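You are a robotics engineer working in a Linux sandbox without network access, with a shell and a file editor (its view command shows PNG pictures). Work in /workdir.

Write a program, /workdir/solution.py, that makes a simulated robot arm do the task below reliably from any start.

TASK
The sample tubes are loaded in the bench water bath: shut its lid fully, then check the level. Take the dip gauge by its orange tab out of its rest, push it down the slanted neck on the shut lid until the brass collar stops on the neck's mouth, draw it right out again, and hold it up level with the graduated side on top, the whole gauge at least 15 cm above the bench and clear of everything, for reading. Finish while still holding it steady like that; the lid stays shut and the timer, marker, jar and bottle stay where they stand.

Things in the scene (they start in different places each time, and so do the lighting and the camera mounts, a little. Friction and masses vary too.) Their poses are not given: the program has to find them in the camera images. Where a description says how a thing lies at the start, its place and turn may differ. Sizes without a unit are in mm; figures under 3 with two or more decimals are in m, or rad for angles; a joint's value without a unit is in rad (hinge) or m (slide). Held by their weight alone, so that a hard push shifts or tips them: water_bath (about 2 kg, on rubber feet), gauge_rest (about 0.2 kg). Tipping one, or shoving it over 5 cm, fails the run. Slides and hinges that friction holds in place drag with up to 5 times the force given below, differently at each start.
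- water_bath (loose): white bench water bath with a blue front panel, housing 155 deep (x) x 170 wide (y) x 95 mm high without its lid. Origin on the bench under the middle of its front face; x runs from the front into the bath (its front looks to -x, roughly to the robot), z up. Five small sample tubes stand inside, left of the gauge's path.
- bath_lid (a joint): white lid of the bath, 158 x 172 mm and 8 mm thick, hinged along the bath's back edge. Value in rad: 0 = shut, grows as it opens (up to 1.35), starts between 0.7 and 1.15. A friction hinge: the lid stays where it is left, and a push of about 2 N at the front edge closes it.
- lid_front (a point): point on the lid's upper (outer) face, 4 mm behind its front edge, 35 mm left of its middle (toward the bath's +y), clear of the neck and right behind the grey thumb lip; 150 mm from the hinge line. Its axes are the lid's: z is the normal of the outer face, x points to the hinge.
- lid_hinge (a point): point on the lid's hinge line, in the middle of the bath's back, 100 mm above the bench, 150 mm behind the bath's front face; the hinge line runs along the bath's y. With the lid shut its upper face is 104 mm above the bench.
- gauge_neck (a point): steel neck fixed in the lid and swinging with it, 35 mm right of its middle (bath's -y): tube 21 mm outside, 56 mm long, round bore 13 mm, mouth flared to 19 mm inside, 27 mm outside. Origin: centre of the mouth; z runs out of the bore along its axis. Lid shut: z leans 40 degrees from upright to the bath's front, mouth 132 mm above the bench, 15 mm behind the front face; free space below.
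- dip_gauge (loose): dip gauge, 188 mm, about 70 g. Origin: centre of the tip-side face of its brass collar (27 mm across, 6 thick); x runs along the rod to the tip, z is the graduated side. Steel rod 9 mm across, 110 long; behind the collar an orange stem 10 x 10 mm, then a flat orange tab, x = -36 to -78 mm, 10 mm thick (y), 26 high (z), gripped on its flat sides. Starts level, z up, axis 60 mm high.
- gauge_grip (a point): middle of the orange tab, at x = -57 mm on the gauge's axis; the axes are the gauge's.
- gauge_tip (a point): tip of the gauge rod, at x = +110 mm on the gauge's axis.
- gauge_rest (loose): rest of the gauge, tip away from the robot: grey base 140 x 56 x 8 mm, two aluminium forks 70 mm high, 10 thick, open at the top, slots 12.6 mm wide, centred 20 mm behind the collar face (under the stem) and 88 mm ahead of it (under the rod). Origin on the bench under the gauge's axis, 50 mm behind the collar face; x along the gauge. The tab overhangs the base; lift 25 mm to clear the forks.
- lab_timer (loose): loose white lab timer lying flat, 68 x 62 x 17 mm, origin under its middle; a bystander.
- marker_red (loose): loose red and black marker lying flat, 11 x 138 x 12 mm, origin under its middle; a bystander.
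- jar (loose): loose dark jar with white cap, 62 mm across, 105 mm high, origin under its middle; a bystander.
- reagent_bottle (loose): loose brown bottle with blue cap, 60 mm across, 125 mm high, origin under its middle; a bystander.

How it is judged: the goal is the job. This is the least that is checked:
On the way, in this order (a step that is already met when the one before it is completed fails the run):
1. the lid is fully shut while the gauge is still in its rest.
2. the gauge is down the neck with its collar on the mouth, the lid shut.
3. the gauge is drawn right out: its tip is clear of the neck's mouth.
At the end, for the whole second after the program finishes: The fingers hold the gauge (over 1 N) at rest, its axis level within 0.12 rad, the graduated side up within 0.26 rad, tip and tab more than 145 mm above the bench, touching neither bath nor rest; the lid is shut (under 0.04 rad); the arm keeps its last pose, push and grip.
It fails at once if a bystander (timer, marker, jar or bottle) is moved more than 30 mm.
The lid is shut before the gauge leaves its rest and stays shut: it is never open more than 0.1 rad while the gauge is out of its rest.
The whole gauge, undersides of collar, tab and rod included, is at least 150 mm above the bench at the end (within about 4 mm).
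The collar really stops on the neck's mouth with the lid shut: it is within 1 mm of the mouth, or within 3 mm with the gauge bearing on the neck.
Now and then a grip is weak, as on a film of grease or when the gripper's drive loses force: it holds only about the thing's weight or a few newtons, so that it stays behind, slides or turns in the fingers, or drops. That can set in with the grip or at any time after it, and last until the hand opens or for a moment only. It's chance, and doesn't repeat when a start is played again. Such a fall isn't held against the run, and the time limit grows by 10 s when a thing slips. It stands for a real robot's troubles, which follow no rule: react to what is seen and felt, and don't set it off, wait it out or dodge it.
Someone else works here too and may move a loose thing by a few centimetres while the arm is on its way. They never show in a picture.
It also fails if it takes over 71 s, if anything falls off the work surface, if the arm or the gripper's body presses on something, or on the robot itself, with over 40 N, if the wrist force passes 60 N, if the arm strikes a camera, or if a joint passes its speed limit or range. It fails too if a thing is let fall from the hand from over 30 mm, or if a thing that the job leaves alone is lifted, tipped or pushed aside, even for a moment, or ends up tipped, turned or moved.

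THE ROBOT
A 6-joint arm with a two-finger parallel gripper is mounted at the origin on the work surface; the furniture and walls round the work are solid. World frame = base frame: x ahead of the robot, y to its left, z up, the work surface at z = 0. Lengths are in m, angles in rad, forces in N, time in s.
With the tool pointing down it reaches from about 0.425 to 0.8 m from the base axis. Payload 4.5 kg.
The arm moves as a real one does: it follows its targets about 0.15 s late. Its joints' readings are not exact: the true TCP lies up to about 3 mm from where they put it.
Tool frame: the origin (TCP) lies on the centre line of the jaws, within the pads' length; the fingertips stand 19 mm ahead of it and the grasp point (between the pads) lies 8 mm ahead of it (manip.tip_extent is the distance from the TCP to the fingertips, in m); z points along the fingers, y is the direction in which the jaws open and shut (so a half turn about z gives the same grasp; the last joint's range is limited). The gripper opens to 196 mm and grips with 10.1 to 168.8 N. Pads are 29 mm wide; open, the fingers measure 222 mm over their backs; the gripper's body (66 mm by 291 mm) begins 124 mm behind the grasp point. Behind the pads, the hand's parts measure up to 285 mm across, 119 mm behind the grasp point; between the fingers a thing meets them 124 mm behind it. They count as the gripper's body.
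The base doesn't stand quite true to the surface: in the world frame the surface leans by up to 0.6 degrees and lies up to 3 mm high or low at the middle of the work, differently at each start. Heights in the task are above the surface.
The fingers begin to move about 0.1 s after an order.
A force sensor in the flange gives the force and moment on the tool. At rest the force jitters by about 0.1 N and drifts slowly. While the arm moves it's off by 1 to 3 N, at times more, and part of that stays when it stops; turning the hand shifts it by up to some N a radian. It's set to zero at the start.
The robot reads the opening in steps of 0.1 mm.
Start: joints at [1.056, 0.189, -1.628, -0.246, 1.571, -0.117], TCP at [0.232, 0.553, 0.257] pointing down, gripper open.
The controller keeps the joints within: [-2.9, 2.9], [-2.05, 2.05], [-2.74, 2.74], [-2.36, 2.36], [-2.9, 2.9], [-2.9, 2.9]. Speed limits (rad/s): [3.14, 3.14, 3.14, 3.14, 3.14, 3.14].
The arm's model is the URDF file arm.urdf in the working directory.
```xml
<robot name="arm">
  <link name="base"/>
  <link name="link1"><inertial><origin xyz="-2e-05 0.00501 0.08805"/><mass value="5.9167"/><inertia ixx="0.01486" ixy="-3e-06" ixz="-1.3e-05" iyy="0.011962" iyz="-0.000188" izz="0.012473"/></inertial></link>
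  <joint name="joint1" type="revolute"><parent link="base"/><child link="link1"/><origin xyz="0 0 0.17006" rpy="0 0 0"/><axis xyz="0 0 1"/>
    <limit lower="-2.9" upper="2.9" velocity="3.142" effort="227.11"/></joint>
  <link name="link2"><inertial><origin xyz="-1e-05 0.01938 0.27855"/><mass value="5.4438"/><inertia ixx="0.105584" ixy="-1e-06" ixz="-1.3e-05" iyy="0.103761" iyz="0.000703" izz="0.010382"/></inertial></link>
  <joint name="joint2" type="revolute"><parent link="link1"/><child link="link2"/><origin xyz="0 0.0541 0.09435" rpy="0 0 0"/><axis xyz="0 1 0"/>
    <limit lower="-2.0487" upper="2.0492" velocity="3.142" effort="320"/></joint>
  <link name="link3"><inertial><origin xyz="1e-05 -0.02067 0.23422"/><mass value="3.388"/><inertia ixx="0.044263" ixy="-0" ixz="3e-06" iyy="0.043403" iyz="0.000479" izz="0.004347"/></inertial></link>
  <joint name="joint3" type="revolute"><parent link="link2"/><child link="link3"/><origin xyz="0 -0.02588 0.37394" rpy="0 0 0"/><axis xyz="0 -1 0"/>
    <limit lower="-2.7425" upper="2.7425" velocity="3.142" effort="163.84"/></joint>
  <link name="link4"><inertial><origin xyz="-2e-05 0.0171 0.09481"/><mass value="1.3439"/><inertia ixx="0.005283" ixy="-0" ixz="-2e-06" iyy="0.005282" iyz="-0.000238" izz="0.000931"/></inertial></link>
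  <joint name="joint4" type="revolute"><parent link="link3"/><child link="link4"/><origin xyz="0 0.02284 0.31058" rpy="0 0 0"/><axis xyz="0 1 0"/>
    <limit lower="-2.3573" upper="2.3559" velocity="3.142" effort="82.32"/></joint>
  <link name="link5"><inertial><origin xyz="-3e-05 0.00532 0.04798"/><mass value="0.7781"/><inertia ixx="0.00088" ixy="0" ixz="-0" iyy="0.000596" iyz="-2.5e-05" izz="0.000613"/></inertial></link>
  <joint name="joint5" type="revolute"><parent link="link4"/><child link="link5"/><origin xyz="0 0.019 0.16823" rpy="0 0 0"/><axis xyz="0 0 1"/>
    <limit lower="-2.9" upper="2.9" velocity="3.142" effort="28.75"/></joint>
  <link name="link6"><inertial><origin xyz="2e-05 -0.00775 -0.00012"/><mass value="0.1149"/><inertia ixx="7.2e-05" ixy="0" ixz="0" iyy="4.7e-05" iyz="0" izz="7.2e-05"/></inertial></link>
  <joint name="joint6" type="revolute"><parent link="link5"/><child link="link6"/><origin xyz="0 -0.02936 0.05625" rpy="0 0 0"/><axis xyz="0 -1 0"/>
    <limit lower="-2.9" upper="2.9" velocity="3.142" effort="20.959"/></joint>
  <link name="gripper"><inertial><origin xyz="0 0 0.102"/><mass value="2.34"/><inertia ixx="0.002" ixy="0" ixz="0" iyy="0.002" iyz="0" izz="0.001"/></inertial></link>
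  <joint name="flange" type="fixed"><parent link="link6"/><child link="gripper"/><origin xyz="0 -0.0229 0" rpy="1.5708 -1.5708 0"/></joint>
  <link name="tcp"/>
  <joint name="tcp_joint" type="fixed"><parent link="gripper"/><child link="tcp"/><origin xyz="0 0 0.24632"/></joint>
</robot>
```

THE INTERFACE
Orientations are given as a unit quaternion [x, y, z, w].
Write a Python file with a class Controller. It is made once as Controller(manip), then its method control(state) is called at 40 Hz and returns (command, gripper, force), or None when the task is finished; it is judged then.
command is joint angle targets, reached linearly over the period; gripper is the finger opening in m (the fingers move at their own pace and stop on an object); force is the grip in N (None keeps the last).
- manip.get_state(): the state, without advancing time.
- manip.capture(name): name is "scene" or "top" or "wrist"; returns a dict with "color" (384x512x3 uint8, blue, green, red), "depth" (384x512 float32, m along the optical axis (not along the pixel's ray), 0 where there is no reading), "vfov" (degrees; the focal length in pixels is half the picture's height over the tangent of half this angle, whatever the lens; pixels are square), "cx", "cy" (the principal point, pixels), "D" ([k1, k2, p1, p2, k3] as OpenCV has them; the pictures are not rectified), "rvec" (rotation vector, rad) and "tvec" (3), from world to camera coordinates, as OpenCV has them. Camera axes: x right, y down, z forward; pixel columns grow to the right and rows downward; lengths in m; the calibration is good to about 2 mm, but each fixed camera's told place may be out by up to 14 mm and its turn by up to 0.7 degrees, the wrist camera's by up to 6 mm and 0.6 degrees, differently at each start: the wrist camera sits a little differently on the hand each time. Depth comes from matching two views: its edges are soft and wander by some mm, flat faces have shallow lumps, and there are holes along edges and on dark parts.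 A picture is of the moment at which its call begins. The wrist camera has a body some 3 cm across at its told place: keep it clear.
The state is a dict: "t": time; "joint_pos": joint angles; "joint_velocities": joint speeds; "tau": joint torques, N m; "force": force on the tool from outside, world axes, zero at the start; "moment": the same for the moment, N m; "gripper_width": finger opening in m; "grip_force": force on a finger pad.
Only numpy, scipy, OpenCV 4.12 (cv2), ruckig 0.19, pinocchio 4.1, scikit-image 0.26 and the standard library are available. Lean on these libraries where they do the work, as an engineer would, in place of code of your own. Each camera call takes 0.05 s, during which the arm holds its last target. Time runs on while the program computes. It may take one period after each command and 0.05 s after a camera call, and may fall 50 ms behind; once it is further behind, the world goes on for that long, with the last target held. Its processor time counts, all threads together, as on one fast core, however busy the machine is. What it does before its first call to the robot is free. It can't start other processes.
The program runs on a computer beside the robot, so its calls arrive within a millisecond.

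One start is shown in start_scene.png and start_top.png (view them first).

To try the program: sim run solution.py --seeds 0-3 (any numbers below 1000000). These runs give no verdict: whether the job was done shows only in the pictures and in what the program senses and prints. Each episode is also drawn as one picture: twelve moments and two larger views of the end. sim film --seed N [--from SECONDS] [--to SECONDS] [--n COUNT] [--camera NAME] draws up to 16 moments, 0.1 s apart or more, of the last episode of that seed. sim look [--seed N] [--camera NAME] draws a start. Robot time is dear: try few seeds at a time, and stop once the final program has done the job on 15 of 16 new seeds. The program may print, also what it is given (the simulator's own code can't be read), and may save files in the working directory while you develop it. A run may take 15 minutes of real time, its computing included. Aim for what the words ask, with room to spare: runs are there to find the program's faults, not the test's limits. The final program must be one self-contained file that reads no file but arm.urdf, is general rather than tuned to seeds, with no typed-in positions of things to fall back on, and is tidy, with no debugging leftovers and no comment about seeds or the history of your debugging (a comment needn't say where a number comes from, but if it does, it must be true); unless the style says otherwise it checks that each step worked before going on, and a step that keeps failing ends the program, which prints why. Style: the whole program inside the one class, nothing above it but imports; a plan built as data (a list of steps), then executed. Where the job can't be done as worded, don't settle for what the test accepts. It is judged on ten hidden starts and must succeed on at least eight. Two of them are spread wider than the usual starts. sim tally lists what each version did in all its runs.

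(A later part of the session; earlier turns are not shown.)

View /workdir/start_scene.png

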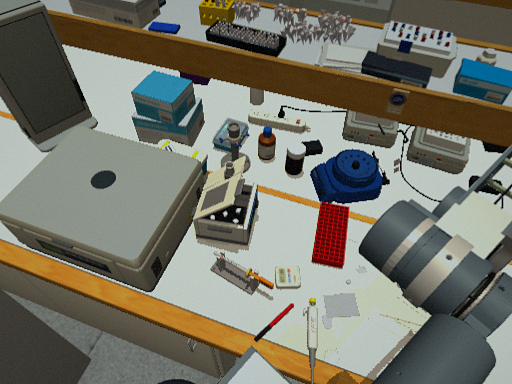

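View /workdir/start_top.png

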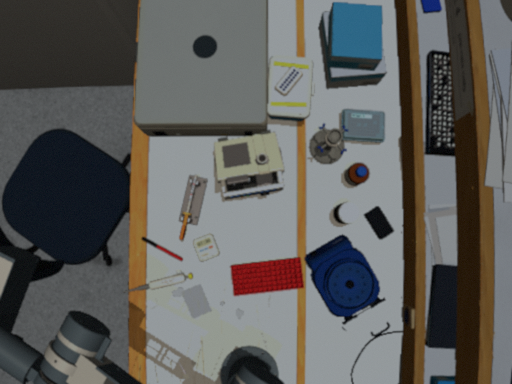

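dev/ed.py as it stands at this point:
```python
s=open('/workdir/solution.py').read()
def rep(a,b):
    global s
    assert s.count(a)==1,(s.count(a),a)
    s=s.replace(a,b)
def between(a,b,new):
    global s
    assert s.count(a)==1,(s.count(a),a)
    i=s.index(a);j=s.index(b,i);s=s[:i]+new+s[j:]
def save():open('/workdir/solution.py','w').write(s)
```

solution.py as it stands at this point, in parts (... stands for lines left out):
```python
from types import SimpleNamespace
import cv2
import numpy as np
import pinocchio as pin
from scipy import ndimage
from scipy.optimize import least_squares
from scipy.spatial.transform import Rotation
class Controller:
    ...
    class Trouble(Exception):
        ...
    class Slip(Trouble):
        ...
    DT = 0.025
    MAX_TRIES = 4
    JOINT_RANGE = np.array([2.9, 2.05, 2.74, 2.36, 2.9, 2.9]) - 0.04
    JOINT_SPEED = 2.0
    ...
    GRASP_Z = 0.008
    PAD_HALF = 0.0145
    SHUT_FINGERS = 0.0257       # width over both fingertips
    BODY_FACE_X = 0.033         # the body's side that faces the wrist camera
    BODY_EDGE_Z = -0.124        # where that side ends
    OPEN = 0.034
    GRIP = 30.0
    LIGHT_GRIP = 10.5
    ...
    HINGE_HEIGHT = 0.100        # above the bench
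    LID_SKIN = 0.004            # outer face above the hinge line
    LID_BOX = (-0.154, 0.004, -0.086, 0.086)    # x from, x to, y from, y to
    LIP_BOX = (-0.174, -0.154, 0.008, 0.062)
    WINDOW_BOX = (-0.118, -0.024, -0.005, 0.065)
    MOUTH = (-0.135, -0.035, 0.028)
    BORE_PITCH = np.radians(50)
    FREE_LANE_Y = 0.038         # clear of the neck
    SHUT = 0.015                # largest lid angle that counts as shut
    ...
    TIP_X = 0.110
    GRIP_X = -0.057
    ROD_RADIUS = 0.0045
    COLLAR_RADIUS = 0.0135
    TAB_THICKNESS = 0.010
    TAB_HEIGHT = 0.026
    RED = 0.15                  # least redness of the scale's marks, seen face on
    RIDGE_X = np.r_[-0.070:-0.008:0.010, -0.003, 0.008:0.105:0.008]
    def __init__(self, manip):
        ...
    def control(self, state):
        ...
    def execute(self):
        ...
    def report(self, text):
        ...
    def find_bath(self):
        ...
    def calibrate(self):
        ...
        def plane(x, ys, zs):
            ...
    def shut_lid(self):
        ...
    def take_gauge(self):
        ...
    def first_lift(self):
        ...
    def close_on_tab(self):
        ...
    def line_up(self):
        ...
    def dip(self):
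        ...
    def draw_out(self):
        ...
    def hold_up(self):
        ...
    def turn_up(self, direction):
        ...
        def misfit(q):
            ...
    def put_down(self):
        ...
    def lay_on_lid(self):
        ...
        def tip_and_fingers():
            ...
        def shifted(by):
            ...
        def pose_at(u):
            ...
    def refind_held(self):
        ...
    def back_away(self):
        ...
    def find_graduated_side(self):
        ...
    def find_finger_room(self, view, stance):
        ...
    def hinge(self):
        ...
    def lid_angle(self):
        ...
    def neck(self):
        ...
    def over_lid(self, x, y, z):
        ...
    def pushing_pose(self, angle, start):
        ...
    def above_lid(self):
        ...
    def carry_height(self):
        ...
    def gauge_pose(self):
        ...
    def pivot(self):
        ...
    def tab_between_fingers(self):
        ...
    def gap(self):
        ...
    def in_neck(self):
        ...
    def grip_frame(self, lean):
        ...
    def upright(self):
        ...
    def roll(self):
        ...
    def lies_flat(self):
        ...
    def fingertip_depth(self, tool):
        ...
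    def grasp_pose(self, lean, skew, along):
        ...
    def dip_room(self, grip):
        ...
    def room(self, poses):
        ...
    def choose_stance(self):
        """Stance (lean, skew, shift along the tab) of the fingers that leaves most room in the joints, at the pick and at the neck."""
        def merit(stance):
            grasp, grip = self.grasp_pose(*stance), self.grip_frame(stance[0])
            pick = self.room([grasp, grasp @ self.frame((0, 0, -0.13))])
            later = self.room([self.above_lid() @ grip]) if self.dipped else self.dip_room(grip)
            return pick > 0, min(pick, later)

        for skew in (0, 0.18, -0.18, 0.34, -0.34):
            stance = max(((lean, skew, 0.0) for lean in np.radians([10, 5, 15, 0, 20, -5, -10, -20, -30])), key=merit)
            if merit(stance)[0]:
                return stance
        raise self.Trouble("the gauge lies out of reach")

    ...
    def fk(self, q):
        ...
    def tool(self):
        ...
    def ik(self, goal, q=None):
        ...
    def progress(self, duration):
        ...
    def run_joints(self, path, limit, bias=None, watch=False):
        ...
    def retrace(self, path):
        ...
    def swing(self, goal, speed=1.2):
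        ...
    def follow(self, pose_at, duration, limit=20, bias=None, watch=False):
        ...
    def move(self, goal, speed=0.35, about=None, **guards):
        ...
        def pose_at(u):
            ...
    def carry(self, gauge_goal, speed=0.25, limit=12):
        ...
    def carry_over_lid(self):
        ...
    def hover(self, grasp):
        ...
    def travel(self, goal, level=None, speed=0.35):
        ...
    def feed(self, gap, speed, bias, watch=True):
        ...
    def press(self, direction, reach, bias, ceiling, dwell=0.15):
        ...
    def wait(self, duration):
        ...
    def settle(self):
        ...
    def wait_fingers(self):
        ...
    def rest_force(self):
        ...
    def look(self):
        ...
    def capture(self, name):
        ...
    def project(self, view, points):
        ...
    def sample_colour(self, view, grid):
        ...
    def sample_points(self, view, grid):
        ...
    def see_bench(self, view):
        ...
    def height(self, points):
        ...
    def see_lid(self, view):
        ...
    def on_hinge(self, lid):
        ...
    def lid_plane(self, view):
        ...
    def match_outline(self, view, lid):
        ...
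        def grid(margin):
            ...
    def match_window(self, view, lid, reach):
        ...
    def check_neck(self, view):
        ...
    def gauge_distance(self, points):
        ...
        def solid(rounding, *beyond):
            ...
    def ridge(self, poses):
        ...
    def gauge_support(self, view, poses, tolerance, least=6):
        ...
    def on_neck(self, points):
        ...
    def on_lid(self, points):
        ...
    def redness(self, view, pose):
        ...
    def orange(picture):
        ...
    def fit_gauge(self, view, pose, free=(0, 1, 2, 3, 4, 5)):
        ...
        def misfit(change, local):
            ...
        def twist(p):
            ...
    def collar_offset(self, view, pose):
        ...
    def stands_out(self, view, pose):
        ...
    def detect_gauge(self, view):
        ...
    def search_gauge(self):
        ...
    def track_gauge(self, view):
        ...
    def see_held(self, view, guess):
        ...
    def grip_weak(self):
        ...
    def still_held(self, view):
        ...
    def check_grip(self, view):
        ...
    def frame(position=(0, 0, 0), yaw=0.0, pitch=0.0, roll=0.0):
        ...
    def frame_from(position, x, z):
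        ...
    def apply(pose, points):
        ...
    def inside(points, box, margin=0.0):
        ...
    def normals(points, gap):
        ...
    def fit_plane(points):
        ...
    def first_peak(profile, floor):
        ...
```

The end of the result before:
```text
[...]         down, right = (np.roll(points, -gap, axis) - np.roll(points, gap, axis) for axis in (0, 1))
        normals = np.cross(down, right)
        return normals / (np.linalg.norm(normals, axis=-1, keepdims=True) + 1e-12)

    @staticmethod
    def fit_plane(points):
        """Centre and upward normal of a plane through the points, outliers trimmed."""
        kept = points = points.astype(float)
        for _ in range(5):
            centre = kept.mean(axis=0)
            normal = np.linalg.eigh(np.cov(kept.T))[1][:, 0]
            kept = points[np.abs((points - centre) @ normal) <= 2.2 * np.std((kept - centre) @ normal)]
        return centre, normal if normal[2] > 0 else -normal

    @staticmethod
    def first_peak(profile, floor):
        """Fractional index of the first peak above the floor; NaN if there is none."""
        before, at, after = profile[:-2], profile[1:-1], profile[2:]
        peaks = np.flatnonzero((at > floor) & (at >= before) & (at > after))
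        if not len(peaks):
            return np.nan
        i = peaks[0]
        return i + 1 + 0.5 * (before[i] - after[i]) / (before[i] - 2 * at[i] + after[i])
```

```bash
cd /workdir/dev; python3 - <<'E'
from ed import *
rep('"""Stance (lean, skew, shift along the tab) of the fingers that leaves most room in the joints, at the pick and at the neck."""','"""The fingers\' lean, skew and shift along the tab that leave the joints most room, now and at the neck."""')
save()
E
cd ..; sim run solution.py --seeds 100-103
```

```text
seed 100: ran (39.79 s, 0.44 s of it while the program computed)
  peaks (forces smoothed over 0.04 s; joint_speed as a share of its limit): {'wrist_N': 15.75, 'joint_speed': 0.48}
  printed:
    [  0.0 s] find the bath
    [  0.0 s] calibrate the wrist camera
    [  2.0 s] shut the lid
    [ 10.5 s] take the gauge
    [ 16.1 s] line up with the neck
    [ 23.2 s] push the gauge down
    [ 31.1 s] draw the gauge out
    [ 35.6 s] hold the gauge up
    [ 38.4 s] done
seed 101: ran (41.11 s, 0.61 s of it while the program computed)
  peaks (forces smoothed over 0.04 s; joint_speed as a share of its limit): {'wrist_N': 22.36, 'joint_speed': 0.47}
  printed:
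    [  0.0 s] find the bath
    [  0.0 s] calibrate the wrist camera
    [  2.7 s] shut the lid
    [ 11.7 s] take the gauge
    [ 17.5 s] line up with the neck
    [ 24.6 s] push the gauge down
    [ 32.5 s] draw the gauge out
    [ 36.9 s] hold the gauge up
    [ 39.8 s] done
seed 102: ran (50.93 s, 1.21 s of it while the program computed)
  peaks (forces smoothed over 0.04 s; joint_speed as a share of its limit): {'wrist_N': 20.82, 'joint_speed': 0.48}; upsets: ['water_bath was moved 26 mm at 4.6 s']
  printed:
    [  0.0 s] find the bath
    [  0.0 s] calibrate the wrist camera
    [  1.9 s] shut the lid
    [ 10.5 s] take the gauge
    [ 16.4 s] line up with the neck
    [ 18.2 s] line up with the neck: the gauge has slipped in the fingers
    [ 27.0 s] take the gauge
    [ 29.8 s] line up with the neck
    [ 34.4 s] push the gauge down
    [ 42.3 s] draw the gauge out
    [ 46.7 s] hold the gauge up
    [ 49.6 s] done
seed 103: ran (40.93 s, 1.28 s of it while the program computed)
  peaks (forces smoothed over 0.04 s; joint_speed as a share of its limit): {'wrist_N': 15.71, 'joint_speed': 0.48}; upsets: ['water_bath was moved 18 mm at 4.5 s']
  printed:
    [  0.0 s] find the bath
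    [  0.0 s] calibrate the wrist camera
    [  2.6 s] shut the lid
    [ 11.2 s] take the gauge
    [ 17.0 s] line up with the neck
    [ 24.3 s] push the gauge down
    [ 32.3 s] draw the gauge out
    [ 36.7 s] hold the gauge up
    [ 39.6 s] done
seed 100 drawn, picture: /workdir/pics/film_28_100.png
seed 101 drawn, picture: /workdir/pics/film_28_101.png
seed 102 drawn, picture: /workdir/pics/film_28_102.png
seed 103 drawn, picture: /workdir/pics/film_28_103.png
4 run
```

View /workdir/pics/film_28_102.png

```bash
cd /workdir; sim run solution.py --seeds 104-107 | grep -vE "\] (find|calibrate|shut the lid$|push the gauge down$|draw the gauge out$|hold the gauge up$|line up with the neck$|take the gauge$)"; sim film --seed 100 --from 29 --to 32 --n 4 --camera wrist
```

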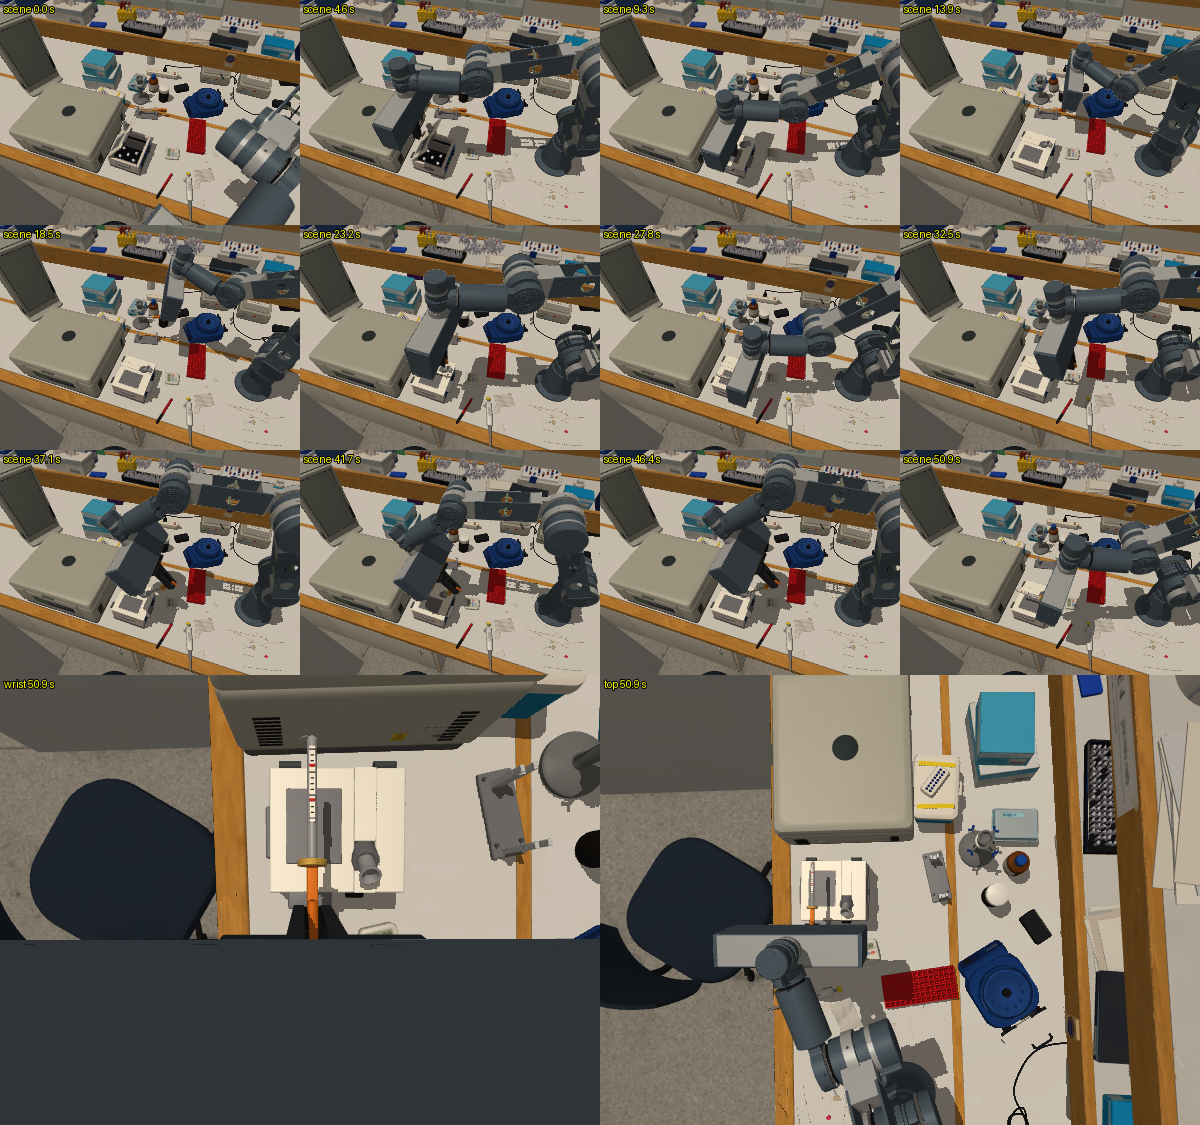

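```text
seed 104: ran (40.37 s, 0.39 s of it while the program computed)
  peaks (forces smoothed over 0.04 s; joint_speed as a share of its limit): {'wrist_N': 21.6, 'joint_speed': 0.5}
  printed:
    [ 39.0 s] done
seed 105: ran (39.06 s, 0.26 s of it while the program computed)
  peaks (forces smoothed over 0.04 s; joint_speed as a share of its limit): {'wrist_N': 13.67, 'joint_speed': 0.48}; upsets: ['water_bath was moved 29 mm at 4.9 s']
  printed:
    [ 37.7 s] done
seed 106: ran (49.76 s, 1.01 s of it while the program computed)
  peaks (forces smoothed over 0.04 s; joint_speed as a share of its limit): {'wrist_N': 17.13, 'joint_speed': 0.44}
  printed:
    [ 17.2 s] line up with the neck: the gauge has slipped in the fingers
    [ 48.4 s] done
seed 107: ran (61.98 s, 1.58 s of it while the program computed)
  peaks (forces smoothed over 0.04 s; joint_speed as a share of its limit): {'wrist_N': 19.91, 'joint_speed': 0.46}
  printed:
    [ 18.0 s] line up with the neck: the gauge has slipped in the fingers
    [ 31.6 s] line up with the neck: the gauge has slipped in the fingers
    [ 60.6 s] done
seed 104 drawn, picture: /workdir/pics/film_32_104.png
seed 105 drawn, picture: /workdir/pics/film_32_105.png
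seed 106 drawn, picture: /workdir/pics/film_32_106.png
seed 107 drawn, picture: /workdir/pics/film_32_107.png
4 run
picture: /workdir/pics/part_7_100.png
```

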